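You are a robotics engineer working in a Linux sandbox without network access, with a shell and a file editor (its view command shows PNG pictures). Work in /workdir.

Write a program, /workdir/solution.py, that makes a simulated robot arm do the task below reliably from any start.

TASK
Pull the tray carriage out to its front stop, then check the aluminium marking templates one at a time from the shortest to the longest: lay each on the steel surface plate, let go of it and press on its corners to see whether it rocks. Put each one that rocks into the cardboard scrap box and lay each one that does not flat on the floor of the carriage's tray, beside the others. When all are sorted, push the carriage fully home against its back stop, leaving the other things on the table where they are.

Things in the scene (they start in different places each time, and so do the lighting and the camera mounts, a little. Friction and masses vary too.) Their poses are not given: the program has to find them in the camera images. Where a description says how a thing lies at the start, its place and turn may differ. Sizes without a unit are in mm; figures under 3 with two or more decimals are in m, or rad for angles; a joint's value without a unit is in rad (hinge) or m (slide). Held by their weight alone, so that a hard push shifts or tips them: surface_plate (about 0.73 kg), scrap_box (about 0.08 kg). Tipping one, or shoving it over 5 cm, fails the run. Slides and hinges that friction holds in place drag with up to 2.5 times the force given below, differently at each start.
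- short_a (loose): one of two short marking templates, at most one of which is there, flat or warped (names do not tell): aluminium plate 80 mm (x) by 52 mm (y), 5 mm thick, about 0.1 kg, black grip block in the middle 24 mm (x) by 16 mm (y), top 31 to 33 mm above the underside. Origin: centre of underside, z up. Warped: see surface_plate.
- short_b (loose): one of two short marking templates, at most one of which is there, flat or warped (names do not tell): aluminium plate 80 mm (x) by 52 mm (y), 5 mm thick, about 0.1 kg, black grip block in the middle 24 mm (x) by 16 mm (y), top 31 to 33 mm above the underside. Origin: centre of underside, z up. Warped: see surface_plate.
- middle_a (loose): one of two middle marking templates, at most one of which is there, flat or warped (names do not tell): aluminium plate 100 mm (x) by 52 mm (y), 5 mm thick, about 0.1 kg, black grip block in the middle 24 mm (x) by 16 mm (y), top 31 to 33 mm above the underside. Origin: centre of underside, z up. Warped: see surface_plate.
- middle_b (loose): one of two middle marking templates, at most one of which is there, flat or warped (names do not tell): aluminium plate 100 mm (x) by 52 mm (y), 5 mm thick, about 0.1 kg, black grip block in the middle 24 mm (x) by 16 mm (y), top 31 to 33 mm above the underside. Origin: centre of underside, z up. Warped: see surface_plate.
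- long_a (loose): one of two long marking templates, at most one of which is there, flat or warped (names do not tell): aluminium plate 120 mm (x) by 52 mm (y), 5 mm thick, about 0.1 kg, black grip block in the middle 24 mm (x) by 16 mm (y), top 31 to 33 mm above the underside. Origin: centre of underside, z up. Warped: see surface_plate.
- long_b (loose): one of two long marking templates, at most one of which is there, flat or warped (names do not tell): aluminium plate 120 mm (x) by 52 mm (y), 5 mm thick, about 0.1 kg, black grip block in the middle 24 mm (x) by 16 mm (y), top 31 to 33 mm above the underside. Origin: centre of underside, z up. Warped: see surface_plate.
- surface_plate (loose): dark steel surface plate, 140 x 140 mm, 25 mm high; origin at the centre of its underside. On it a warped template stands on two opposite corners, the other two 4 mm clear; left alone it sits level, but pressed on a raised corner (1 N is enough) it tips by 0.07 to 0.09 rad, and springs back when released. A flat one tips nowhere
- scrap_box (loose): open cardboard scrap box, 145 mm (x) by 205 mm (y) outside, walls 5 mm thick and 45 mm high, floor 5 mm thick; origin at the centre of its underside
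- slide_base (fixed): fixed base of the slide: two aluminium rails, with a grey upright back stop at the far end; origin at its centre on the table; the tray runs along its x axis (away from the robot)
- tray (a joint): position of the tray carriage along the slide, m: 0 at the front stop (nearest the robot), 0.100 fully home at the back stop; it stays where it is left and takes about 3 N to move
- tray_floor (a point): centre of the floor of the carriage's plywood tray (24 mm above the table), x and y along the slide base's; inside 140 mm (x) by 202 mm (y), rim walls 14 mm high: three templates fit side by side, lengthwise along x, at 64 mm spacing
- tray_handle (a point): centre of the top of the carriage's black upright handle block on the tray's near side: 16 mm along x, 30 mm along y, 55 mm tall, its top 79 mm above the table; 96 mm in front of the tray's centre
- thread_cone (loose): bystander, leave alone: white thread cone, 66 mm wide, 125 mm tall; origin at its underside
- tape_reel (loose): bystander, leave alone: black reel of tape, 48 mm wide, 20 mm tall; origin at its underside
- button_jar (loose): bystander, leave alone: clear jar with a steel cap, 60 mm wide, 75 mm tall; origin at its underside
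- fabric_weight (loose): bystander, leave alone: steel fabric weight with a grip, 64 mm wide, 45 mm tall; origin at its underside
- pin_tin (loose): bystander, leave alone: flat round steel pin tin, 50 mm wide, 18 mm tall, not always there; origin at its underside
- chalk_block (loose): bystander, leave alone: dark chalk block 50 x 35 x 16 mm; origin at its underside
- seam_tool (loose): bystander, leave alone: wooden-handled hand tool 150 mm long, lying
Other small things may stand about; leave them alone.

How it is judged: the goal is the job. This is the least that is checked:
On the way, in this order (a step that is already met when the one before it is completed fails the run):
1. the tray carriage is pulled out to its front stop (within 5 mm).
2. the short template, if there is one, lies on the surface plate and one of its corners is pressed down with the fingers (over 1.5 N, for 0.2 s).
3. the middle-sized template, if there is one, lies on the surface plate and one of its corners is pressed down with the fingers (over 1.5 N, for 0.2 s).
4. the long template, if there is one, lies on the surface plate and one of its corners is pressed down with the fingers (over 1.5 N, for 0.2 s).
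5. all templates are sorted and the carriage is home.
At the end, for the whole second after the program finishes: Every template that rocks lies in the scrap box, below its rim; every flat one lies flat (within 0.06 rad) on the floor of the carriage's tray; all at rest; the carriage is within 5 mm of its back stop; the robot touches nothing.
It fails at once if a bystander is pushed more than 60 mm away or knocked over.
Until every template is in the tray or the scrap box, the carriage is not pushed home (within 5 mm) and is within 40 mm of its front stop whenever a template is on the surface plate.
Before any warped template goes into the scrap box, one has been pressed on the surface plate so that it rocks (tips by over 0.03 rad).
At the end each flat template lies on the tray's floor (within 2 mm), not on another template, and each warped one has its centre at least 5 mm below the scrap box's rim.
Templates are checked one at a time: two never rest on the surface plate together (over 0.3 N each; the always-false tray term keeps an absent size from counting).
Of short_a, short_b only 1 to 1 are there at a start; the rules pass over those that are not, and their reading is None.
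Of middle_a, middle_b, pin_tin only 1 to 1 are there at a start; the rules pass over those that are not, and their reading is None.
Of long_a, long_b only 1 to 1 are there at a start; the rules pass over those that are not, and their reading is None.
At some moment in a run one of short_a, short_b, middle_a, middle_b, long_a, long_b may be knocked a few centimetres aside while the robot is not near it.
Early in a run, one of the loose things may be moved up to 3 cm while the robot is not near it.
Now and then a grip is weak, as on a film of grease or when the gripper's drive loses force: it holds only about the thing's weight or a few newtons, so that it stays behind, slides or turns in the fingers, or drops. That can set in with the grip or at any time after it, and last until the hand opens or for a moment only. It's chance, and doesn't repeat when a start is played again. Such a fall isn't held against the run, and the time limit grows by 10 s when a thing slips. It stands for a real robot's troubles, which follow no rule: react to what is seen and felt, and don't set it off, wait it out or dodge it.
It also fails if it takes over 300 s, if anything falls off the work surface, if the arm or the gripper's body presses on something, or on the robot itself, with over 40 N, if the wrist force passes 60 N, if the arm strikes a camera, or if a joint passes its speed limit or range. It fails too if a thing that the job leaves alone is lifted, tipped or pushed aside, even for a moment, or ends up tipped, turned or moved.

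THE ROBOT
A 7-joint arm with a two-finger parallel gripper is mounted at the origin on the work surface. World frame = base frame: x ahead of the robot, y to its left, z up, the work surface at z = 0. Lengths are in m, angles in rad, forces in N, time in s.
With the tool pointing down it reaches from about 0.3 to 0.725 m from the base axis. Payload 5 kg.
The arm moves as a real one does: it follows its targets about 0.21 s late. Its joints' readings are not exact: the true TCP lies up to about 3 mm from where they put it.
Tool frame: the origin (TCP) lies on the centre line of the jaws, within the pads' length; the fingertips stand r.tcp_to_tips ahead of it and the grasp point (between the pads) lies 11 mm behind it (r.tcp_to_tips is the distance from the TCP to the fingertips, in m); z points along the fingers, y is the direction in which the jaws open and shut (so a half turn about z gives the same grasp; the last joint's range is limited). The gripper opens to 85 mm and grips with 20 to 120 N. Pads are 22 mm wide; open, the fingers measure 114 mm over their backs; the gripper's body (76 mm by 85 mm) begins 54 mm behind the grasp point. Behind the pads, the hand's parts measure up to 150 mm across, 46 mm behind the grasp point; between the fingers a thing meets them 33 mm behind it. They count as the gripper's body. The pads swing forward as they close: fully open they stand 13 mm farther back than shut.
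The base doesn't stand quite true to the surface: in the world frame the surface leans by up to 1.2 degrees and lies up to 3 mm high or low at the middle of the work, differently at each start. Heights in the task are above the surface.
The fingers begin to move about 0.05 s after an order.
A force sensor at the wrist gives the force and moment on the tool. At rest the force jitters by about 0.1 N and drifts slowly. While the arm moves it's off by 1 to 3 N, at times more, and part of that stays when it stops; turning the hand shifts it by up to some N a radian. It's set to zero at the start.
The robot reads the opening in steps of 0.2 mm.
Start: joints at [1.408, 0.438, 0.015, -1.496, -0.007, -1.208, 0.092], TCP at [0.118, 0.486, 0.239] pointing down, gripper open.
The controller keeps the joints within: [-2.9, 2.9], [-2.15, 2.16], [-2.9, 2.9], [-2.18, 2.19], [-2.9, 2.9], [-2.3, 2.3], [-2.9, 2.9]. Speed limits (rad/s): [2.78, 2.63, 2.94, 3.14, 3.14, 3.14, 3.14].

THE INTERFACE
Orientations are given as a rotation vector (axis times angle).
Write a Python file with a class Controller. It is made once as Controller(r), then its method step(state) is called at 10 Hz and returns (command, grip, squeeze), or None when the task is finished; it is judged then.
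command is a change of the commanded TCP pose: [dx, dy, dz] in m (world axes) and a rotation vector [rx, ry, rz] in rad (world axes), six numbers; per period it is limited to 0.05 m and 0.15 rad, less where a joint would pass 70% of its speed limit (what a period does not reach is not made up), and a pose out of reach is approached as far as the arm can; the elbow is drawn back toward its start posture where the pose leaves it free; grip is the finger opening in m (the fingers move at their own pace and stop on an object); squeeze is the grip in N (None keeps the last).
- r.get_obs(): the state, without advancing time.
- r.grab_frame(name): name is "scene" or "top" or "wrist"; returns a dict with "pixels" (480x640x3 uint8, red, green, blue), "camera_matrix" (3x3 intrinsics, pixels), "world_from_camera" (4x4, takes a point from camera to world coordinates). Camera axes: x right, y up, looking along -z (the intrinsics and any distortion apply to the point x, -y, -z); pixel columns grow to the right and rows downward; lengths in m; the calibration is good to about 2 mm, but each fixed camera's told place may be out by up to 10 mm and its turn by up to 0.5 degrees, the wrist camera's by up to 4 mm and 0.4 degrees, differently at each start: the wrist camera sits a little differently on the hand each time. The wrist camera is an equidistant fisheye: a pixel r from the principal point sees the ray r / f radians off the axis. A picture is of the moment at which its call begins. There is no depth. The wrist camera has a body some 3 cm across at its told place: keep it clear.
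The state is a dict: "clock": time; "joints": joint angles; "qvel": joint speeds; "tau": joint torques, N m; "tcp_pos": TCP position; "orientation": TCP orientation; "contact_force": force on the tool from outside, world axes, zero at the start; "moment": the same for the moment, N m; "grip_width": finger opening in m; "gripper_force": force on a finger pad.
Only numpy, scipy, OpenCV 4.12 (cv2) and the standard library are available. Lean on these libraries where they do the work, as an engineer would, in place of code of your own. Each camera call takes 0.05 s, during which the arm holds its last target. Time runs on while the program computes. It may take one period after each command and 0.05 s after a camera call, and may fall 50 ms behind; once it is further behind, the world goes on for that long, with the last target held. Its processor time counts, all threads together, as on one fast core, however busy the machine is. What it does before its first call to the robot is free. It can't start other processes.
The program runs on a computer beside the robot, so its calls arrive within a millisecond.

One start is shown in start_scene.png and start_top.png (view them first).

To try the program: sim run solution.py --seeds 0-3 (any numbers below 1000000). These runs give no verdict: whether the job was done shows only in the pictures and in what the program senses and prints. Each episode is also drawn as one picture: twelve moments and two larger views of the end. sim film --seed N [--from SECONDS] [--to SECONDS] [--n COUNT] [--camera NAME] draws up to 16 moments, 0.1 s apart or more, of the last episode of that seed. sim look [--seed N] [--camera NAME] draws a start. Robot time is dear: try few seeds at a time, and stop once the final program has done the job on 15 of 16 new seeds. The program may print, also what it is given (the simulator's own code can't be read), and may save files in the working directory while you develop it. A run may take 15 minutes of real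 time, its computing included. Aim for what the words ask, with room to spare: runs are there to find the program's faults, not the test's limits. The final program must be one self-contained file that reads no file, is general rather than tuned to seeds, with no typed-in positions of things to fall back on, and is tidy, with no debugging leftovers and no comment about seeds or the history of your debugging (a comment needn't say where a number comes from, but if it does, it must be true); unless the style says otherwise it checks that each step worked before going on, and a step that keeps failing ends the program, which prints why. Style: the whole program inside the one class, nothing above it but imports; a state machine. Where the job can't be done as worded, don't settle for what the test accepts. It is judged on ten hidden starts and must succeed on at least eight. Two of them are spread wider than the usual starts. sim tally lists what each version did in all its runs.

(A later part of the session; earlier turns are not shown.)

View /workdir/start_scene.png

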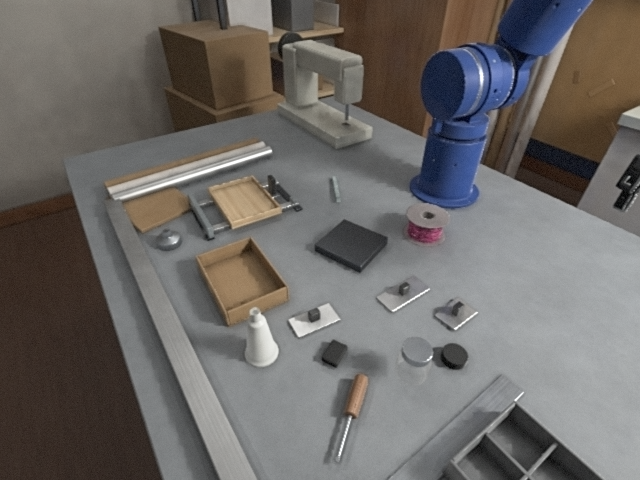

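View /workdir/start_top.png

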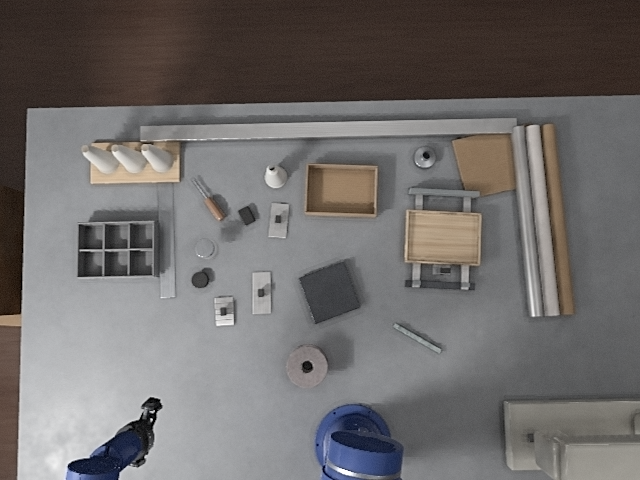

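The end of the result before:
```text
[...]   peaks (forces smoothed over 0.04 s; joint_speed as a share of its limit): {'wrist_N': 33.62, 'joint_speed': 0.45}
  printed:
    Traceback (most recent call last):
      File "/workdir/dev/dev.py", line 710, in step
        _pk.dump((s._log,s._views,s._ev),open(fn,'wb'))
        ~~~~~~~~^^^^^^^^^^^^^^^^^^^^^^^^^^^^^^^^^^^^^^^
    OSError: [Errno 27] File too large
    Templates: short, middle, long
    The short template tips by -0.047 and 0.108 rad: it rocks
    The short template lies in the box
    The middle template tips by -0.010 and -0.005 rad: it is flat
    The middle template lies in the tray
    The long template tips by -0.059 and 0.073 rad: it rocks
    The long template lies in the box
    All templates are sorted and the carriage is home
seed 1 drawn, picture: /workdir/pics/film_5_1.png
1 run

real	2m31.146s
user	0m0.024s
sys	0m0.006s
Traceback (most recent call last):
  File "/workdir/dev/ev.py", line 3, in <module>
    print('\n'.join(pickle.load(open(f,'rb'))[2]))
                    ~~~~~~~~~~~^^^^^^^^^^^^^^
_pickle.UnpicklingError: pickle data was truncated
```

```bash
cd /workdir; ls -la data; cat $(ls data/ev_* | tail -1); cat > dev/rec.py <<'E'
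import pickle,glob,sys,numpy as np
f=sorted(glob.glob('/workdir/data/run_*'))[-1]
u=pickle._Unpickler(open(f,'rb'))
try: u.load()
except Exception as e: print(e)
log=[v for v in u.memo.values() if isinstance(v,list) and len(v)>500][0]
views=[v for v in u.memo.values() if isinstance(v,dict) and 'image' in v and 'held' in v]
print(len(log),len(views))
pickle.dump((log,views,[]),open('data/rec1.pkl','wb'))
E
python3 dev/rec.py
```

View /workdir/pics/film_5_1.png

```text
total 77356
drwxr-xr-x 2 agent agent     4096 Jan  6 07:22 .
drwxr-xr-x 5 agent agent     4096 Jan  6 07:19 ..
-rw-r--r-- 1 agent agent     7678 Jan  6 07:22 ev_1799220009.77.txt
-rw-r--r-- 1 agent agent  6548671 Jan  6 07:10 ex1.pkl
-rw-r--r-- 1 agent agent 67108864 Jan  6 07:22 run_1799220009.77.pkl
-rw-r--r-- 1 agent agent  2766600 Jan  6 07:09 start_1799219352.53_94222311.pkl
-rw-r--r-- 1 agent agent  2766600 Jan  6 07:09 start_1799219352.58_101682689.pkl
   0.1 == identify
   3.9    fit v2 long [0.3633 0.2573 0.0029] 0.316 tilt 0.00 [0.   1.   0.83 0.83]
   3.9    fit v2 block [0.3552 0.2545 0.0289] 0.316 tilt 0.00 [1. 1. 1. 1.]
   3.9    fit v2 middle [0.3548 0.2547 0.0071] 0.316 tilt 0.00 [1. 1. 1. 1.]
   3.9    fit v2 block [0.3553 0.2547 0.0331] 0.316 tilt 0.00 [1. 1. 1. 1.]
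   6.7    fit v4 long [ 0.6179  0.1811 -0.0013] -0.350 tilt 0.00 [1.   0.   0.67 0.67]
   6.7    fit v4 block [0.6106 0.1765 0.0247] -0.350 tilt 0.00 [0.33 0.17 0.67 0.83]
   6.7    fit v4 middle [0.6449 0.1715 0.0028] -0.355 tilt 0.00 [0.   1.   0.83 0.83]
   6.7    fit v4 block [0.6363 0.1748 0.0288] -0.355 tilt 0.00 [1. 1. 1. 1.]
   6.7    fit v4 short [0.6358 0.1749 0.0041] -0.358 tilt 0.00 [1. 1. 1. 1.]
   6.7    fit v4 block [0.6363 0.1748 0.0301] -0.358 tilt 0.00 [1. 1. 1. 1.]
   8.1    fit v6 long [0.5863 0.2762 0.0054] 0.096 tilt 0.00 [1. 1. 1. 1.]
   8.1    fit v6 block [0.5868 0.2762 0.0314] 0.096 tilt 0.00 [0.5 1.  1.  1. ]
   8.1 == calibrate
   8.9    fit v8 long [0.5864 0.2762 0.0054] 0.096 tilt 0.00 [1. 1. 1. 1.]
   8.9    fit v8 block [0.587  0.2761 0.0314] 0.096 tilt 0.00 [0.67 1.   1.   1.  ]
  12.2    fit v11 long [0.5926 0.2758 0.0047] 0.096 tilt 0.00 [1. 1. 1. 1.]
  12.2    fit v11 block [0.5929 0.2756 0.0307] 0.096 tilt 0.00 [0.33 1.   1.   1.  ]
  12.2 == pull_carriage
  16.3    fit v14 tray [ 0.552  -0.2711  0.039 ] 0.008 tilt 0.00 [1. 1. 1. 1.]
  27.0    fit v16 tray [ 0.5089 -0.2716  0.0399] 0.009 tilt 0.00 [1. 1. 1. 1.]
  27.0 == choose_goal
  29.8    fit v18 plate [0.4812 0.0408 0.0195] 0.214 tilt 0.00 [1.  0.5 1.  1. ]
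  29.8 == locate
  32.2    fit v20 short [0.6369 0.1708 0.0044] -0.356 tilt 0.00 [1. 1. 1. 1.]
  32.2    fit v20 block [0.6376 0.1706 0.0304] -0.356 tilt 0.00 [1. 1. 1. 1.]
  32.2 == pick
  36.0 == carry
  39.4 == lay
  43.2 == locate
  45.0    fit v24 short [0.4826 0.0413 0.0335] 0.211 tilt 0.00 [1. 1. 1. 1.]
  45.0    fit v24 block [0.4831 0.0412 0.0595] 0.211 tilt 0.00 [1. 1. 1. 1.]
  45.0 == press_corners
  50.2    fit v25 block [0.4836 0.0413 0.0595] 0.211 tilt 0.00 [1. 1. 1. 1.]
  50.2    fit v26 block [0.4829 0.04   0.0595] 0.211 tilt 0.00 [1.   1.   0.83 1.  ]
  50.2    fit v27 block [0.4819 0.0411 0.0595] 0.211 tilt 0.00 [1. 1. 1. 1.]
  50.2    fit v26 block [0.4829 0.04   0.0595] 0.211 tilt 0.00 [1.   1.   0.83 1.  ]
  55.1    fit v28 block [0.4822 0.0401 0.0595] 0.211 tilt 0.00 [1. 1. 1. 1.]
  55.1    fit v29 block [0.4797 0.0367 0.0595] 0.211 tilt 0.00 [0.   0.   1.   0.83]
  55.1    fit v30 block [0.4813 0.0398 0.0595] 0.211 tilt 0.00 [1. 1. 1. 1.]
  55.1    fit v29 block [0.4797 0.0367 0.0595] 0.211 tilt 0.00 [0.   0.   1.   0.83]
  55.1 == choose_goal
  58.2    fit v32 box [ 0.7149 -0.0039  0.0402] -0.008 tilt 0.00 [1. 1. 1. 1.]
  58.2 == locate
  60.7    fit v34 short [0.48   0.0408 0.0334] 0.210 tilt 0.00 [1. 1. 1. 1.]
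  60.7    fit v34 block [0.4805 0.0407 0.0594] 0.210 tilt 0.00 [1. 1. 1. 1.]
  60.7 == pick
  64.3 == carry
  67.7 == lay
  72.4 == locate
  74.3    fit v38 short [ 0.6988 -0.066   0.0091] -0.007 tilt 0.00 [1. 1. 1. 1.]
  74.3    fit v38 block [ 0.6993 -0.0662  0.0351] -0.007 tilt 0.00 [1. 1. 1. 1.]
  74.3 == choose_goal
  76.7    fit v40 plate [0.4811 0.041  0.02  ] 0.213 tilt 0.00 [1.  0.5 1.  1. ]
  76.7 == locate
  79.2    fit v42 middle [0.321  0.3094 0.0081] 0.313 tilt 0.00 [1. 1. 1. 1.]
  79.2    fit v42 block [0.3223 0.307  0.0341] 0.313 tilt 0.00 [1. 1. 0. 0.]
  81.2    fit v44 middle [0.3209 0.3091 0.0076] 0.314 tilt 0.00 [1. 1. 1. 1.]
  81.2    fit v44 block [0.3212 0.3091 0.0336] 0.314 tilt 0.00 [1.   1.   0.83 1.  ]
  81.2 == pick
  85.0 == carry
  88.6 == lay
  92.8 == locate
  94.5    fit v48 middle [0.4816 0.0414 0.0306] 0.215 tilt 0.00 [1. 1. 1. 1.]
  94.5    fit v48 block [0.4817 0.0413 0.0566] 0.215 tilt 0.00 [0.33 1.   1.   1.  ]
  94.5 == press_corners
  99.3    fit v49 block [0.4822 0.0411 0.0566] 0.215 tilt 0.00 [1. 1. 1. 1.]
  99.3    fit v50 block [0.4819 0.0411 0.0566] 0.215 tilt 0.00 [1. 1. 1. 1.]
  99.3    fit v51 block [0.4812 0.041  0.0566] 0.215 tilt 0.00 [1. 1. 1. 1.]
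  99.3    fit v50 block [0.4819 0.0411 0.0566] 0.215 tilt 0.00 [1. 1. 1. 1.]
 103.9    fit v52 block [0.4814 0.0404 0.0566] 0.215 tilt 0.00 [1. 1. 1. 1.]
 103.9    fit v53 block [0.4812 0.0401 0.0566] 0.215 tilt 0.00 [1. 1. 1. 1.]
 103.9    fit v54 block [0.4811 0.0399 0.0566] 0.215 tilt 0.00 [1. 1. 1. 1.]
 103.9    fit v53 block [0.4812 0.0401 0.0566] 0.215 tilt 0.00 [1. 1. 1. 1.]
 103.9 == choose_goal
 107.2    fit v56 tray [ 0.5087 -0.2716  0.0397] 0.009 tilt 0.00 [1. 1. 1. 1.]
 107.2 == locate
 110.0    fit v58 middle [0.4803 0.041  0.0311] 0.216 tilt 0.00 [1. 1. 1. 1.]
 110.0    fit v58 block [0.4807 0.0409 0.0571] 0.216 tilt 0.00 [1. 1. 1. 1.]
 110.0 == pick
 113.6 == carry
 117.1 == lay
 122.1 == locate
 123.8    fit v62 middle [ 0.5085 -0.2072  0.0293] 0.012 tilt 0.00 [1. 1. 1. 1.]
 123.8    fit v62 block [ 0.5087 -0.2073  0.0553] 0.012 tilt 0.00 [1. 1. 1. 1.]
 123.8 == choose_goal
 126.3    fit v64 plate [0.4811 0.041  0.0201] 0.212 tilt 0.00 [1. 1. 1. 1.]
 126.3 == locate
 128.1    fit v66 long [0.5893 0.273  0.0053] 0.096 tilt 0.00 [1. 1. 1. 1.]
 128.1    fit v66 block [0.5888 0.2727 0.0313] 0.096 tilt 0.00 [0. 0. 1. 1.]
 128.1 == search_lost
 135.7    fit v69 long [0.5893 0.2727 0.0049] 0.096 tilt 0.00 [1. 1. 1. 1.]
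 135.7    fit v69 block [0.5897 0.2729 0.0309] 0.096 tilt 0.00 [0.5 1.  1.  1. ]
 137.3    fit v71 long [0.5893 0.2728 0.0055] 0.095 tilt 0.00 [1. 1. 1. 1.]
 137.3    fit v71 block [0.5897 0.2727 0.0315] 0.095 tilt 0.00 [0.33 1.   1.   1.  ]
 137.3 == locate
 138.8    fit v73 long [0.5893 0.2728 0.0056] 0.095 tilt 0.00 [1. 1. 1. 1.]
 138.8    fit v73 block [0.5896 0.2727 0.0316] 0.095 tilt 0.00 [0.33 1.   1.   1.  ]
 138.8 == pick
 142.7 == carry
 145.8 == lay
 149.6 == locate
 151.3    fit v77 long [0.4816 0.0414 0.0331] 0.211 tilt 0.00 [1. 1. 1. 1.]
 151.3    fit v77 block [0.4819 0.0412 0.0591] 0.211 tilt 0.00 [0.5 1.  1.  1. ]
 151.3 == press_corners
 156.4    fit v78 block [0.4818 0.0411 0.0591] 0.211 tilt 0.00 [0.5 1.  1.  1. ]
 156.4    fit v79 block [0.4813 0.0393 0.0591] 0.211 tilt 0.00 [0.5 1.  1.  1. ]
 156.4    fit v80 block [0.4799 0.0406 0.0591] 0.211 tilt 0.00 [0.5 1.  1.  1. ]
 156.4    fit v79 block [0.4813 0.0393 0.0591] 0.211 tilt 0.00 [0.5 1.  1.  1. ]
 161.2    fit v81 block [0.4804 0.04   0.0591] 0.211 tilt 0.00 [1. 1. 1. 1.]
 161.2    fit v82 block [0.4798 0.0373 0.0591] 0.211 tilt 0.00 [1. 1. 1. 1.]
 161.2    fit v83 block [0.4794 0.0398 0.0591] 0.211 tilt 0.00 [1. 1. 1. 1.]
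 161.2    fit v82 block [0.4798 0.0373 0.0591] 0.211 tilt 0.00 [1. 1. 1. 1.]
 161.2 == choose_goal
 164.3    fit v85 box [ 0.7149 -0.0039  0.0405] -0.008 tilt 0.00 [1. 1. 1. 1.]
 164.3 == locate
 166.9    fit v87 long [0.4786 0.0409 0.0333] 0.207 tilt 0.00 [1. 1. 1. 1.]
 166.9    fit v87 block [0.4791 0.0408 0.0593] 0.207 tilt 0.00 [0.67 1.   1.   1.  ]
 166.9 == pick
 170.5 == carry
 173.8 == lay
 178.7 == locate
 180.4    fit v91 long [ 0.7145 -0.0072  0.0084] -0.007 tilt 0.00 [1. 1. 1. 1.]
 180.4    fit v91 block [ 0.7153 -0.0073  0.0344] -0.007 tilt 0.00 [1. 1. 1. 1.]
 180.4 == choose_goal
 180.4 == audit
 181.4    fit v93 short [ 0.6988 -0.066   0.0092] -0.008 tilt 0.00 [1. 1. 1. 1.]
 181.4    fit v93 block [ 0.6993 -0.0661  0.0352] -0.008 tilt 0.00 [1. 1. 1. 1.]
 183.2    fit v95 middle [ 0.5089 -0.2072  0.0308] 0.016 tilt 0.00 [1. 1. 1. 1.]
 183.2    fit v95 block [ 0.5089 -0.2072  0.0568] 0.016 tilt 0.00 [1. 1. 1. 1.]
 183.2 == push_carriage
 184.3    fit v97 tray [ 0.5088 -0.2716  0.0397] 0.008 tilt 0.00 [1. 1. 1. 1.]
 195.7    fit v99 tray [ 0.6089 -0.2707  0.038 ] 0.008 tilt 0.00 [1. 1. 1. 1.]
 195.7 == None

1891 71
```

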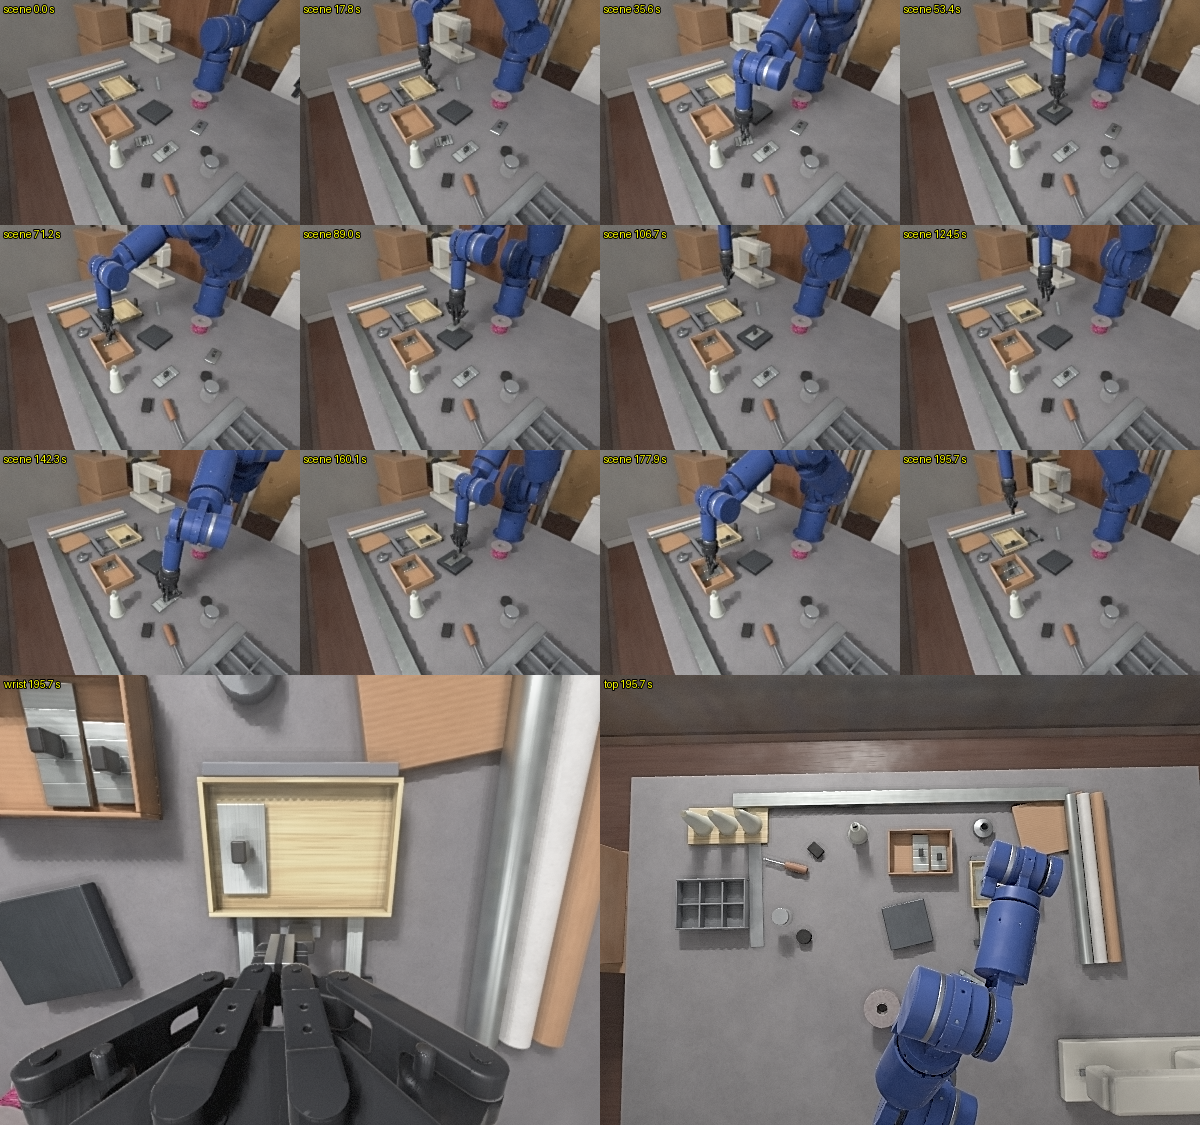

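```bash
cd /workdir; cat > dev/tr.py <<'E'
import pickle,sys,numpy as np
np.set_printoptions(precision=1,suppress=True,linewidth=170,floatmode='fixed',sign=' ')
log=pickle.load(open(sys.argv[1],'rb'))[0]
for a,b in zip(sys.argv[2::2],sys.argv[3::2]):
    print('--')
    for st,T,s in log:
        if float(a)<=st['clock']<=float(b): print('%.2f'%st['clock'],s,st['tcp_pos']*1000,(T[:3,3]-st['tcp_pos'])*1000,st['contact_force'],'%.1f'%(st['grip_width']*1000),'%.0f'%st['gripper_force'])
E
python3 dev/tr.py data/rec1.pkl 22 25.5 34 36.2 41.3 43 46.5 55 96.8 99.3 191.5 194
python3 - <<'E'
import pickle,cv2,numpy as np
log,views,_=pickle.load(open('data/rec1.pkl','rb'))
im=[views[i]['image'][40:400,130:490,::-1] for i in (25,26,27,28,29,30,49,50,21,22,45,66)]
cv2.imwrite('m1.png',cv2.resize(np.vstack([np.hstack(im[i:i+4]) for i in (0,4,8)]),None,fx=1.3,fy=1.3))
E
```

View /workdir/m1.png

```text
--
22.02 pull_carriage [ 453.7 -271.2   70.6] [-3.6 -0.7 -0.7] [ 3.1 -1.7 -0.1] 0.0 2
22.12 pull_carriage [ 452.7 -271.2   70.7] [-3.7 -0.7 -0.7] [ 3.4 -2.5  0.2] 0.0 2
22.22 pull_carriage [ 451.8 -271.2   70.7] [-3.7 -0.8 -0.7] [ 3.4 -3.5  0.5] -0.0 2
22.32 pull_carriage [ 450.8 -271.2   70.7] [-3.8 -0.8 -0.7] [ 3.4 -4.1  0.3] -0.0 2
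22.42 pull_carriage [ 449.9 -271.2   70.7] [-3.8 -0.8 -0.7] [ 3.4 -3.5  0.4] -0.0 2
22.52 pull_carriage [ 448.7 -271.2   70.7] [-3.7 -0.8 -0.7] [ 3.2 -2.2  2.3] -0.0 2
22.62 pull_carriage [ 447.6 -271.2   70.7] [-3.6 -0.8 -0.7] [ 3.3 -1.3  3.5] -0.0 2
22.72 pull_carriage [ 446.5 -271.3   70.7] [-3.5 -0.7 -0.7] [ 3.4 -0.3  4.4] -0.0 2
22.82 pull_carriage [ 445.4 -271.3   70.6] [-3.4 -0.7 -0.6] [ 3.5  0.3  4.5] -0.0 2
22.92 pull_carriage [ 444.3 -271.3   70.5] [-3.2 -0.7 -0.5] [ 3.5  1.1  4.5] -0.0 2
23.02 pull_carriage [ 443.2 -271.4   70.5] [-3.2 -0.6 -0.5] [ 3.3  1.7  4.3] -0.0 2
23.12 pull_carriage [ 442.2 -271.4   70.4] [-3.1 -0.6 -0.5] [ 3.2  2.0  4.0] -0.0 2
23.22 pull_carriage [ 441.2 -271.4   70.4] [-3.1 -0.6 -0.5] [ 3.7  2.3  4.2] -0.0 2
23.32 pull_carriage [ 440.2 -271.5   70.4] [-3.1 -0.6 -0.5] [ 3.2  2.5  4.0] -0.0 2
23.42 pull_carriage [ 439.1 -271.5   70.4] [-3.1 -0.6 -0.5] [ 3.4  3.0  3.8] -0.0 2
23.52 pull_carriage [ 438.1 -271.5   70.4] [-3.1 -0.5 -0.5] [ 3.5  3.0  3.1] -0.0 2
23.62 pull_carriage [ 437.1 -271.6   70.4] [-3.1 -0.5 -0.5] [ 3.3  3.2  3.1] -0.0 2
23.72 pull_carriage [ 436.1 -271.6   70.4] [-3.1 -0.5 -0.5] [ 3.2  3.2  3.2] -0.0 2
23.82 pull_carriage [ 435.2 -271.6   70.5] [-3.1 -0.5 -0.5] [ 3.4  3.1  3.5] -0.0 2
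23.92 pull_carriage [ 434.1 -271.6   70.4] [-3.1 -0.5 -0.5] [ 3.3  3.2  3.4] -0.0 2
24.02 pull_carriage [ 433.1 -271.6   70.5] [-3.1 -0.5 -0.5] [ 3.3  3.4  3.3] -0.0 2
24.12 pull_carriage [ 432.2 -271.7   70.5] [-3.1 -0.5 -0.5] [ 5.4  3.8  3.6] -0.0 3
24.22 pull_carriage [ 432.2 -271.7   70.6] [-4.1 -0.5 -0.6] [ 8.5  3.3  0.1] -0.0 5
24.32 pull_carriage [ 432.1 -271.6   70.6] [-1.6 -0.5 -0.6] [12.5  2.5 -1.8] 0.0 7
24.42 pull_carriage [ 432.1 -271.6   70.6] [ 0.2 -0.5 -0.7] [15.7  2.1 -5.6] 0.0 8
24.52 pull_carriage [ 432.1 -271.6   70.7] [ 3.6 -0.4 -0.7] [15.8  1.9 -7.3] 0.0 8
24.62 pull_carriage [ 432.1 -271.6   70.7] [ 5.4 -0.4 -0.7] [15.8  1.8 -7.3] 0.0 8
24.72 pull_carriage [ 432.6 -272.1   71.0] [ 5.0  0.1 -1.0] [-1.4 -0.1  0.1] 0.0 0
24.82 pull_carriage [ 434.0 -272.8   72.6] [ 3.5  0.8 -2.6] [-1.1  0.1  0.0] 0.0 0
24.92 pull_carriage [ 436.5 -274.1   73.4] [ 1.1  2.0 -3.4] [-0.6  0.1  0.2] 0.0 0
25.02 pull_carriage [ 436.5 -273.9   72.0] [ 1.0  1.9 -2.1] [-0.6 -0.1  0.1] 0.0 0
25.12 pull_carriage [ 436.2 -273.2   70.8] [ 1.3  1.1 -0.8] [-0.6  0.1  0.2] 0.0 0
25.22 pull_carriage [ 436.7 -272.5   70.5] [ 0.8  0.4 -0.5] [-0.7  0.3  0.2] 0.0 0
25.32 pull_carriage [ 437.2 -272.2   70.6] [ 0.3  0.2  5.3] [-0.6  0.2  0.3] 0.0 0
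25.47 pull_carriage [ 437.4 -272.0   70.8] [ 0.2 -0.1 19.9] [-0.8  0.1  0.0] 0.0 0
--
34.02 pick [ 637.8  171.4   49.7] [ -0.9  -0.6 -12.3] [-0.9  0.0  0.2] 36.0 0
34.12 pick [ 637.9  171.2   46.8] [ -1.0  -0.4 -13.4] [-1.2  0.4  0.2] 36.0 0
34.22 pick [ 637.3  170.9   42.2] [ -0.4  -0.1 -12.8] [-1.3  0.1  0.0] 36.0 0
34.32 pick [ 637.0  170.6   37.6] [ -0.1   0.1 -12.2] [-1.2 -0.1  0.1] 36.0 0
34.42 pick [ 637.0  170.5   33.6] [ -0.1   0.2 -12.2] [-1.2  0.4 -0.2] 36.0 0
34.52 pick [ 637.1  170.4   29.8] [-0.2  0.4 -8.4] [-0.6  0.3  0.3] 36.0 0
34.62 pick [ 637.1  170.3   26.0] [-0.2  0.5 -4.7] [-1.0  0.3  0.4] 36.0 0
34.72 pick [ 636.9  170.0   23.3] [ 0.0  0.8 -1.9] [-1.1  0.1 -0.3] 36.0 0
34.82 pick [ 637.0  169.7   22.3] [-0.1  1.1 -0.9] [-0.9  0.1 -0.1] 36.0 0
34.92 pick [ 637.3  169.5   22.3] [-0.4  1.3 -0.9] [-0.9  0.2  0.1] 30.0 0
35.02 pick [ 637.4  169.1   22.3] [-0.5  1.6 -0.9] [-1.5  0.2  5.4] 15.3 20
35.12 pick [ 637.5  169.1   22.3] [-0.6  1.6 -0.9] [-2.6 -0.9 10.3] 14.7 52
35.22 pick [ 637.6  169.2   22.3] [-0.7  1.5  2.2] [-3.4 -1.1 12.3] 14.7 52
35.32 pick [ 637.6  169.3   22.2] [-0.7  1.5  8.0] [-3.6 -0.6 13.4] 14.7 53
35.42 pick [ 637.7  169.3   22.3] [-0.8  1.5 11.1] [-3.6 -1.0 14.8] 14.7 53
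35.52 pick [ 637.7  169.3   22.2] [-0.8  1.5 11.2] [-3.5 -2.1 16.6] 14.7 53
35.62 pick [ 636.9  169.4   23.1] [-0.0  1.3 10.3] [-0.9  0.1 -0.8] 14.7 51
35.72 pick [ 635.7  169.8   26.0] [ 1.2  1.0  7.3] [-1.2  0.2 -0.3] 14.7 51
35.82 pick [ 636.0  170.4   29.6] [ 0.9  0.3  3.7] [-0.9  0.3 -0.4] 14.7 51
35.92 pick [ 636.3  170.7   31.9] [ 0.6  0.1  1.5] [-1.1  0.2 -0.2] 14.7 51
36.02 carry [ 636.2  170.7   32.7] [ 0.7  0.0  5.4] [-1.1  0.2 -0.5] 14.7 51
36.17 carry [ 635.8  170.8   32.8] [ 1.1 -0.0 17.4] [-1.1  0.4 -0.9] 14.7 51
--
41.32 lay [ 481.7   41.2   57.3] [ 0.7 -0.2 -2.3] [-0.7  0.2 -0.4] 14.7 51
41.42 lay [ 481.4   41.2   56.4] [ 1.0 -0.1 -2.1] [-1.0 -0.1 -0.2] 14.7 51
41.52 lay [ 481.2   41.2   55.7] [ 1.2 -0.1 -2.1] [-0.7 -0.1 -0.2] 14.7 51
41.62 lay [ 481.1   41.2   55.0] [ 1.3 -0.1 -2.1] [-0.8  0.1 -0.5] 14.7 51
41.72 lay [ 481.0   41.1   54.2] [ 1.4 -0.1 -2.0] [-0.9  0.0 -0.4] 14.7 51
41.82 lay [ 480.9   41.1   53.5] [ 1.5 -0.0 -2.0] [-0.9 -0.2 -0.2] 14.7 51
41.92 lay [ 481.4   41.2   53.0] [ 1.0 -0.1 -2.1] [-0.9  0.1 -0.2] 14.7 51
42.02 lay [ 482.2   41.3   52.6] [ 0.2 -0.3 -2.4] [-0.7  0.2 -0.4] 14.7 51
42.12 lay [ 482.3   41.4   52.0] [ 0.1 -0.3 -2.5] [-0.6 -0.1 -0.4] 14.7 51
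42.22 lay [ 482.3   41.4   51.3] [ 0.1 -0.3 -2.5] [-0.9  0.0 -0.3] 14.7 51
42.32 lay [ 482.4   41.4   50.7] [-0.0 -0.3 -2.5] [-0.6  0.0 -0.3] 14.7 51
42.42 lay [ 482.6   41.3   50.1] [-0.2 -0.2 -0.3] [-2.3  0.9 11.9] 14.7 52
42.52 lay [ 482.7   41.3   50.0] [-0.3 -0.2 -0.1] [-5.3  1.9 22.9] 14.7 54
42.62 lay [ 482.7   41.3   50.1] [-0.3 -0.2 -0.2] [-0.5  0.2  0.6] 20.6 0
42.72 lay [ 482.6   41.4   50.1] [-0.2 -0.3 -0.2] [-0.7  0.1  0.3] 24.9 0
42.82 lay [ 482.5   41.4   50.1] [-0.1 -0.4  4.5] [-0.8 -0.1  0.1] 25.1 0
42.92 lay [ 482.8   41.5   50.3] [-0.4 -0.4 14.5] [-0.9  0.0  0.0] 25.1 0
--
46.52 press_corners [ 440.2   57.5   52.5] [-0.5 -1.8 -1.8] [-0.7 -0.0  0.3] 0.0 0
46.67 press_corners [ 440.3   57.7   52.5] [-0.6 -2.0 -2.4] [-0.8 -0.1  0.2] 0.0 0
46.77 press_corners [ 440.5   57.9   52.3] [-0.8 -2.2 -2.9] [-0.6 -0.2  0.3] 0.0 0
46.87 press_corners [ 440.2   57.9   51.3] [-0.5 -2.2 -2.6] [-0.5  0.1  0.3] 0.0 0
46.97 press_corners [ 440.1   58.0   50.3] [-0.4 -2.3 -2.2] [-1.0 -0.1  0.3] 0.0 0
47.07 press_corners [ 440.1   57.2   49.6] [-0.4 -1.5 -2.3] [-0.8  0.1  0.2] 0.0 0
47.17 press_corners [ 440.2   55.8   49.2] [-0.5 -0.2 -2.5] [-0.8 -0.0  0.0] 0.0 0
47.27 press_corners [ 440.0   55.3   48.5] [-0.3  0.4 -2.6] [-0.8 -0.2  0.2] 0.0 0
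47.37 press_corners [ 439.5   55.6   47.7] [ 0.2  0.1 -2.4] [-0.8 -0.1  0.2] 0.0 0
47.47 press_corners [ 439.5   56.0   47.0] [ 0.2 -0.3 -2.4] [-0.8 -0.1  0.4] 0.0 0
47.57 press_corners [ 439.6   56.1   46.4] [ 0.1 -0.4 -2.5] [-0.6 -0.2  0.3] 0.0 0
47.67 press_corners [ 439.6   56.0   45.7] [ 0.1 -0.3 -2.5] [-0.7 -0.2  0.4] 0.0 0
47.77 press_corners [ 439.7   56.0   45.0] [-0.0 -0.3 -2.5] [-0.6  0.2  0.4] 0.0 0
47.87 press_corners [ 439.8   56.0   44.4] [-0.1 -0.3 -2.6] [-0.6  0.0  0.4] 0.0 0
47.97 press_corners [ 439.8   56.0   43.7] [-0.1 -0.3 -2.6] [-0.6  0.0  0.3] 0.0 0
48.07 press_corners [ 439.9   56.0   43.0] [-0.2 -0.3 -2.6] [-0.4 -0.1  0.5] 0.0 0
48.17 press_corners [ 440.0   56.1   42.4] [-0.3 -0.4 -2.6] [-0.5 -0.1  0.5] 0.0 0
48.27 press_corners [ 440.1   56.1   41.7] [-0.4 -0.4 -2.7] [-0.6 -0.2  0.4] 0.0 0
48.37 press_corners [ 440.2   56.1   41.1] [-0.5 -0.4 -2.7] [-0.6  0.1  0.3] 0.0 0
48.47 press_corners [ 440.3   56.1   40.4] [-0.6 -0.4 -2.7] [-0.4  0.0  0.5] 0.0 0
48.57 press_corners [ 439.6   56.0   39.5] [ 0.1 -0.3 -2.5] [-0.8 -0.3  0.3] 0.0 0
48.67 press_corners [ 439.5   55.9   38.8] [ 0.2 -0.2 -2.5] [-1.2 -0.3  1.5] 0.0 1
48.77 press_corners [ 439.5   55.8   38.3] [ 0.2 -0.1 -0.2] [-2.9  1.2 17.0] -0.0 8
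48.87 press_corners [ 439.5   55.7   38.0] [ 0.2 -0.1  0.3] [-4.6  2.7 29.7] -0.0 15
48.97 press_corners [ 439.5   55.8   38.0] [ 0.2 -0.1  0.6] [-3.5  2.6 27.6] -0.0 14
49.07 press_corners [ 439.5   55.7   38.1] [ 0.2 -0.0  0.8] [-2.3  2.4 25.6] -0.0 13
49.17 press_corners [ 439.5   55.7   38.1] [ 0.2 -0.1  1.1] [-1.3  2.6 23.8] -0.0 12
49.27 press_corners [ 439.4   55.7   38.1] [ 0.3 -0.1  1.4] [-0.4  2.7 22.3] -0.0 11
49.37 press_corners [ 439.4   55.7   38.2] [ 0.3 -0.1  3.2] [  0.4   2.6  20.8] -0.0 10
49.52 press_corners [ 439.4   55.7   38.2] [ 0.3 -0.0  7.3] [  1.4   2.7  18.9] -0.0 9
49.62 press_corners [ 439.4   55.7   38.3] [ 0.3 -0.0 11.3] [  1.6   2.5  17.5] -0.0 9
49.72 press_corners [ 439.0   55.5   38.5] [  0.7   0.2  13.0] [ 2.1 -0.6  8.1] -0.0 4
49.82 press_corners [ 436.3   54.9   40.3] [  3.4   0.8  11.2] [-0.8 -0.1  0.3] 0.0 0
49.92 press_corners [ 435.6   54.9   44.3] [ 4.1  0.8  7.2] [-1.3  0.1  0.3] 0.0 0
50.02 press_corners [ 438.3   55.6   48.8] [ 1.5  0.1  2.7] [-0.5  0.1  0.6] 0.0 0
50.12 press_corners [ 439.7   56.0   51.0] [ 0.0 -0.3  0.5] [-0.7 -0.1  0.3] 0.0 0
50.22 press_corners [ 439.5   56.0   51.4] [ 1.2 -5.0  0.1] [-0.8 -0.2  0.2] 0.0 0
50.37 press_corners [ 439.5   56.0   51.5] [  3.6 -16.1  -0.1] [-0.8 -0.1  0.4] 0.0 0
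50.47 press_corners [ 439.8   55.8   51.7] [  6.1 -29.3  -0.2] [-0.9  0.4  0.5] 0.0 0
50.57 press_corners [ 441.1   51.1   52.1] [  7.2 -35.7  -0.6] [-1.2  0.7  0.4] 0.0 0
50.67 press_corners [ 443.8   39.9   52.8] [  5.5 -29.2  -1.3] [-0.5  0.3  0.3] 0.0 0
50.77 press_corners [ 446.8   26.0   53.7] [  2.5 -15.3  -2.3] [-0.9 -0.5 -0.1] 0.0 0
50.87 press_corners [ 449.2   14.6   54.7] [ 0.1 -3.9 -3.2] [-0.2 -0.5  0.5] 0.0 0
50.97 press_corners [ 450.3    9.9   55.0] [-1.0  0.8 -3.6] [-0.6 -0.4  0.6] 0.0 0
51.07 press_corners [ 450.4   10.6   54.3] [-1.1  0.1 -2.9] [-0.6  0.2  0.3] 0.0 0
51.17 press_corners [ 449.9   11.5   53.1] [-0.6 -0.8 -1.6] [-0.9  0.1  0.1] 0.0 0
51.27 press_corners [ 449.5   11.5   52.3] [-0.2 -0.8 -1.6] [-0.9  0.1 -0.1] 0.0 0
51.42 press_corners [ 449.5   11.4   52.1] [-0.1 -0.7 -2.0] [-0.7 -0.0  0.2] 0.0 0
51.52 press_corners [ 449.3   11.4   51.9] [-0.0 -0.7 -2.5] [-0.8 -0.2  0.3] 0.0 0
51.62 press_corners [ 449.1   11.4   51.4] [ 0.3 -0.7 -2.7] [-0.8 -0.0  0.2] 0.0 0
51.72 press_corners [ 448.6   11.3   50.7] [ 0.7 -0.6 -2.7] [-0.7  0.1  0.2] 0.0 0
51.82 press_corners [ 448.2   11.2   50.0] [ 1.1 -0.5 -2.7] [-0.6 -0.1  0.2] 0.0 0
51.92 press_corners [ 448.0   11.2   49.4] [ 1.3 -0.5 -2.8] [-1.2 -0.1  0.4] 0.0 0
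52.02 press_corners [ 449.3   10.9   48.8] [ 0.1 -0.2 -2.9] [-0.9 -0.3  0.3] 0.0 0
52.12 press_corners [ 449.9   10.6   48.2] [-0.6  0.1 -3.0] [-0.8 -0.3  0.2] 0.0 0
52.22 press_corners [ 450.3   10.7   47.6] [-1.0  0.0 -3.0] [-0.8 -0.1  0.2] 0.0 0
52.32 press_corners [ 450.7   10.6   47.0] [-1.4  0.1 -3.1] [-0.7 -0.2  0.2] 0.0 0
52.42 press_corners [ 451.0   10.6   46.4] [-1.7  0.1 -3.2] [-0.7 -0.0  0.3] 0.0 0
52.52 press_corners [ 451.2   10.6   45.7] [-1.9  0.1 -3.2] [-0.6 -0.2  0.5] 0.0 0
52.62 press_corners [ 451.1   10.9   44.9] [-1.8 -0.2 -3.1] [-0.6 -0.3  0.4] 0.0 0
52.72 press_corners [ 450.1   10.8   43.9] [-0.7 -0.1 -2.8] [-1.1  0.1  0.4] 0.0 0
52.82 press_corners [ 449.7   10.9   43.1] [-0.4 -0.2 -2.7] [-0.7 -0.1  0.1] 0.0 0
52.92 press_corners [ 449.7   10.9   42.4] [-0.4 -0.2 -2.7] [-0.9  0.1  0.2] 0.0 0
53.02 press_corners [ 449.6   10.9   41.7] [-0.3 -0.2 -2.6] [-0.8 -0.0  0.4] 0.0 0
53.12 press_corners [ 449.6   10.9   41.0] [-0.2 -0.2 -2.6] [-0.7 -0.1  0.3] 0.0 0
53.22 press_corners [ 449.5   10.9   40.3] [-0.2 -0.2 -2.6] [-0.7 -0.0  0.3] 0.0 0
53.32 press_corners [ 449.5   10.9   39.6] [-0.2 -0.2 -2.6] [-0.9 -0.3  0.6] 0.0 0
53.42 press_corners [ 449.5   10.9   38.9] [-0.2 -0.2 -2.6] [-1.2 -0.3  1.8] 0.0 1
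53.52 press_corners [ 449.5   10.9   38.4] [-0.2 -0.2 -0.4] [-3.6  0.2 19.7] -0.0 10
53.62 press_corners [ 449.5   10.8   38.2] [-0.2 -0.1  0.1] [-5.4  0.7 31.5] 0.0 16
53.72 press_corners [ 449.5   10.8   38.2] [-0.2 -0.1  0.4] [-5.5  0.7 31.5] 0.0 16
53.82 press_corners [ 449.5   10.8   38.2] [-0.2 -0.1  0.7] [-5.5  0.7 31.5] 0.0 16
53.92 press_corners [ 449.5   10.8   38.2] [-0.2 -0.2  1.0] [-5.5  0.6 31.5] 0.0 16
54.02 press_corners [ 449.5   10.8   38.2] [-0.2 -0.1  1.3] [-5.4  0.7 31.5] 0.0 16
54.12 press_corners [ 449.5   10.8   38.2] [-0.2 -0.1  3.2] [-5.5  0.6 31.4] 0.0 16
54.27 press_corners [ 449.5   10.8   38.2] [-0.2 -0.1  7.3] [-5.5  0.6 31.5] 0.0 16
54.37 press_corners [ 449.5   10.8   38.2] [-0.2 -0.1 11.4] [-5.5  0.7 31.5] 0.0 16
54.47 press_corners [ 449.4   10.9   38.5] [-0.0 -0.2 13.0] [ 2.9 -0.0 12.9] -0.0 6
54.57 press_corners [ 447.3   10.9   40.3] [ 2.0 -0.2 11.2] [-0.9 -0.4  0.1] 0.0 0
54.67 press_corners [ 445.8   11.0   43.7] [ 3.5 -0.3  7.7] [-0.9 -0.1  0.0] 0.0 0
54.77 press_corners [ 447.0   11.5   47.6] [ 2.3 -0.8  3.9] [-0.6 -0.2  0.1] 0.0 0
54.87 press_corners [ 449.0   12.4   50.1] [ 0.3 -1.7  1.3] [-0.5 -0.0  0.2] 0.0 0
54.97 press_corners [ 449.3   12.1   51.0] [ 0.1 -1.4  0.5] [-0.7  0.2 -0.1] 0.0 0
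--
96.87 press_corners [ 429.0   53.3   44.9] [-0.2  0.1 -2.5] [-0.8 -0.2  0.5] 0.0 0
96.97 press_corners [ 428.7   53.0   44.2] [ 0.2  0.4 -2.5] [-1.0 -0.0  0.4] 0.0 0
97.07 press_corners [ 428.8   53.0   43.5] [ 0.1  0.4 -2.5] [-0.7 -0.1  0.3] 0.0 0
97.17 press_corners [ 428.9   52.9   42.8] [-0.1  0.5 -2.5] [-0.6 -0.2  0.3] 0.0 0
97.27 press_corners [ 429.0   52.7   42.2] [-0.2  0.7 -2.5] [-0.6 -0.3  0.1] 0.0 0
97.37 press_corners [ 429.1   52.8   41.6] [-0.3  0.6 -2.6] [-0.8 -0.0  0.3] 0.0 0
97.47 press_corners [ 429.1   53.3   40.9] [-0.3  0.1 -2.6] [-0.6  0.1  0.3] 0.0 0
97.57 press_corners [ 429.1   53.7   40.2] [-0.3 -0.3 -2.6] [-0.7  0.0  0.5] 0.0 0
97.67 press_corners [ 429.2   53.8   39.6] [-0.4 -0.4 -2.7] [-0.7 -0.2  0.2] 0.0 0
97.77 press_corners [ 429.3   53.8   38.9] [-0.5 -0.4 -2.7] [-0.8 -0.0  0.2] 0.0 0
97.87 press_corners [ 429.4   53.7   38.4] [-0.5 -0.3 -0.5] [-3.4  2.4 22.9] -0.0 11
97.97 press_corners [ 429.4   53.7   38.3] [-0.5 -0.3 -0.0] [-5.1  3.7 33.8] -0.0 17
98.07 press_corners [ 429.3   53.7   38.3] [-0.5 -0.3  0.3] [-3.9  3.6 31.2] -0.0 15
98.17 press_corners [ 429.3   53.7   38.3] [-0.5 -0.3  0.5] [-2.5  3.6 28.7] -0.0 14
98.27 press_corners [ 429.3   53.7   38.3] [-0.5 -0.3  0.8] [-1.5  3.6 26.7] -0.0 13
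98.37 press_corners [ 429.3   53.7   38.4] [-0.5 -0.3  1.1] [-0.4  3.7 24.6] -0.0 12
98.47 press_corners [ 429.3   53.7   38.4] [-0.4 -0.3  3.4] [  0.5   3.7  22.8] -0.0 11
98.62 press_corners [ 429.2   53.7   38.4] [-0.4 -0.3  7.8] [  1.9   3.9  20.3] -0.0 10
98.72 press_corners [ 429.2   53.6   38.5] [-0.4 -0.2 10.2] [  1.8   3.2  18.0] -0.0 9
98.82 press_corners [ 428.3   53.3   38.8] [ 0.5  0.1  9.8] [-0.4  0.1  0.5] 0.0 0
98.92 press_corners [ 426.0   52.7   40.7] [ 2.8  0.7  7.9] [-0.9 -0.2  0.0] 0.0 0
99.02 press_corners [ 425.5   52.7   43.9] [ 3.3  0.6  4.7] [-0.6  0.1  0.3] 0.0 0
99.12 press_corners [ 426.6   53.1   46.6] [ 2.2  0.3  2.0] [-0.5  0.1  0.4] 0.0 0
99.22 press_corners [ 428.2   53.6   48.2] [ 0.6 -0.2  0.5] [-0.7  0.0  0.4] 0.0 0
--
191.50 push_carriage [ 493.9 -271.3   71.1] [ 3.0 -0.4 -0.4] [-5.0  3.6  3.4] -0.0 2
191.60 push_carriage [ 494.2 -271.3   71.1] [ 3.6 -0.4 -0.4] [-9.1  4.0  7.1] -0.0 4
191.70 push_carriage [ 494.3 -271.3   71.1] [ 4.6 -0.4 -0.4] [-13.3   5.2  10.9] -0.0 6
191.80 push_carriage [ 494.3 -271.3   71.1] [ 2.1 -0.4 -0.4] [-17.5   6.2  14.6] -0.0 8
191.90 push_carriage [ 494.3 -271.3   71.0] [ 0.2 -0.4 -0.4] [-21.7   6.9  19.4] -0.0 11
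192.00 push_carriage [ 494.3 -271.3   71.0] [-3.2 -0.4 -0.4] [-21.8   7.2  20.9] -0.0 11
192.10 push_carriage [ 494.3 -271.4   71.0] [-4.9 -0.4 -0.4] [-21.9   7.2  21.1] -0.0 11
192.20 push_carriage [ 494.2 -271.2   70.4] [-4.8 -0.6  0.3] [-3.4 -0.5  3.5] 0.0 1
192.30 push_carriage [ 492.8 -270.4   68.4] [-3.4 -1.4  2.3] [-0.8  0.1  0.2] 0.0 0
192.40 push_carriage [ 490.5 -269.2   67.6] [-1.2 -2.6  3.0] [-0.8  0.4  0.1] 0.0 0
192.50 push_carriage [ 490.6 -269.3   69.2] [-1.2 -2.5  1.4] [-0.8  0.2  0.4] 0.0 0
192.60 push_carriage [ 491.4 -269.1   70.8] [-2.1 -2.7 -0.1] [-0.7  0.3  0.2] 0.0 0
192.70 push_carriage [ 491.3 -269.3   71.2] [-1.0 -1.3 -0.3] [-0.9  0.4  0.1] 0.0 0
192.80 push_carriage [ 490.7 -269.9   71.0] [-1.3 -1.9 -0.3] [-0.7  0.4  0.3] 0.0 0
192.90 push_carriage [ 490.1 -270.6   70.8] [-0.7 -1.2 -0.2] [-0.6  0.2  0.1] 0.0 0
193.00 push_carriage [ 489.5 -271.4   70.7] [-0.1 -0.4 -0.1] [-0.8  0.5  0.1] 0.0 0
193.10 push_carriage [ 488.9 -272.2   70.6] [ 0.4  0.4  0.0] [-0.4  0.7  0.5] 0.0 0
193.20 push_carriage [ 488.2 -273.2   70.7] [ 1.2  1.5 -0.1] [-0.6  0.4  0.3] 0.0 0
193.30 push_carriage [ 487.7 -273.8   70.8] [ 1.7  2.1  5.8] [-0.5  0.2  0.2] 0.0 0
193.45 push_carriage [ 487.6 -273.9   70.8] [  1.8   2.1  20.5] [-0.5  0.2  0.1] 0.0 0
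193.55 push_carriage [ 488.0 -274.3   72.0] [  1.3   2.5  38.3] [-1.0  0.4 -0.4] 0.0 0
193.65 push_carriage [ 484.7 -273.3   78.1] [  4.6   1.6  51.3] [-1.2  1.1 -1.0] 0.0 0
193.75 push_carriage [ 484.0 -274.1   92.4] [  5.4   2.3  51.7] [-0.8  0.1 -0.5] 0.0 0
193.85 push_carriage [ 485.3 -276.1  111.0] [  4.1   4.3  39.0] [-0.3  0.7  0.5] 0.0 0
193.95 push_carriage [ 485.2 -277.5  128.5] [  9.7   6.5  24.8] [-0.2  1.2  0.6] 0.0 0
```

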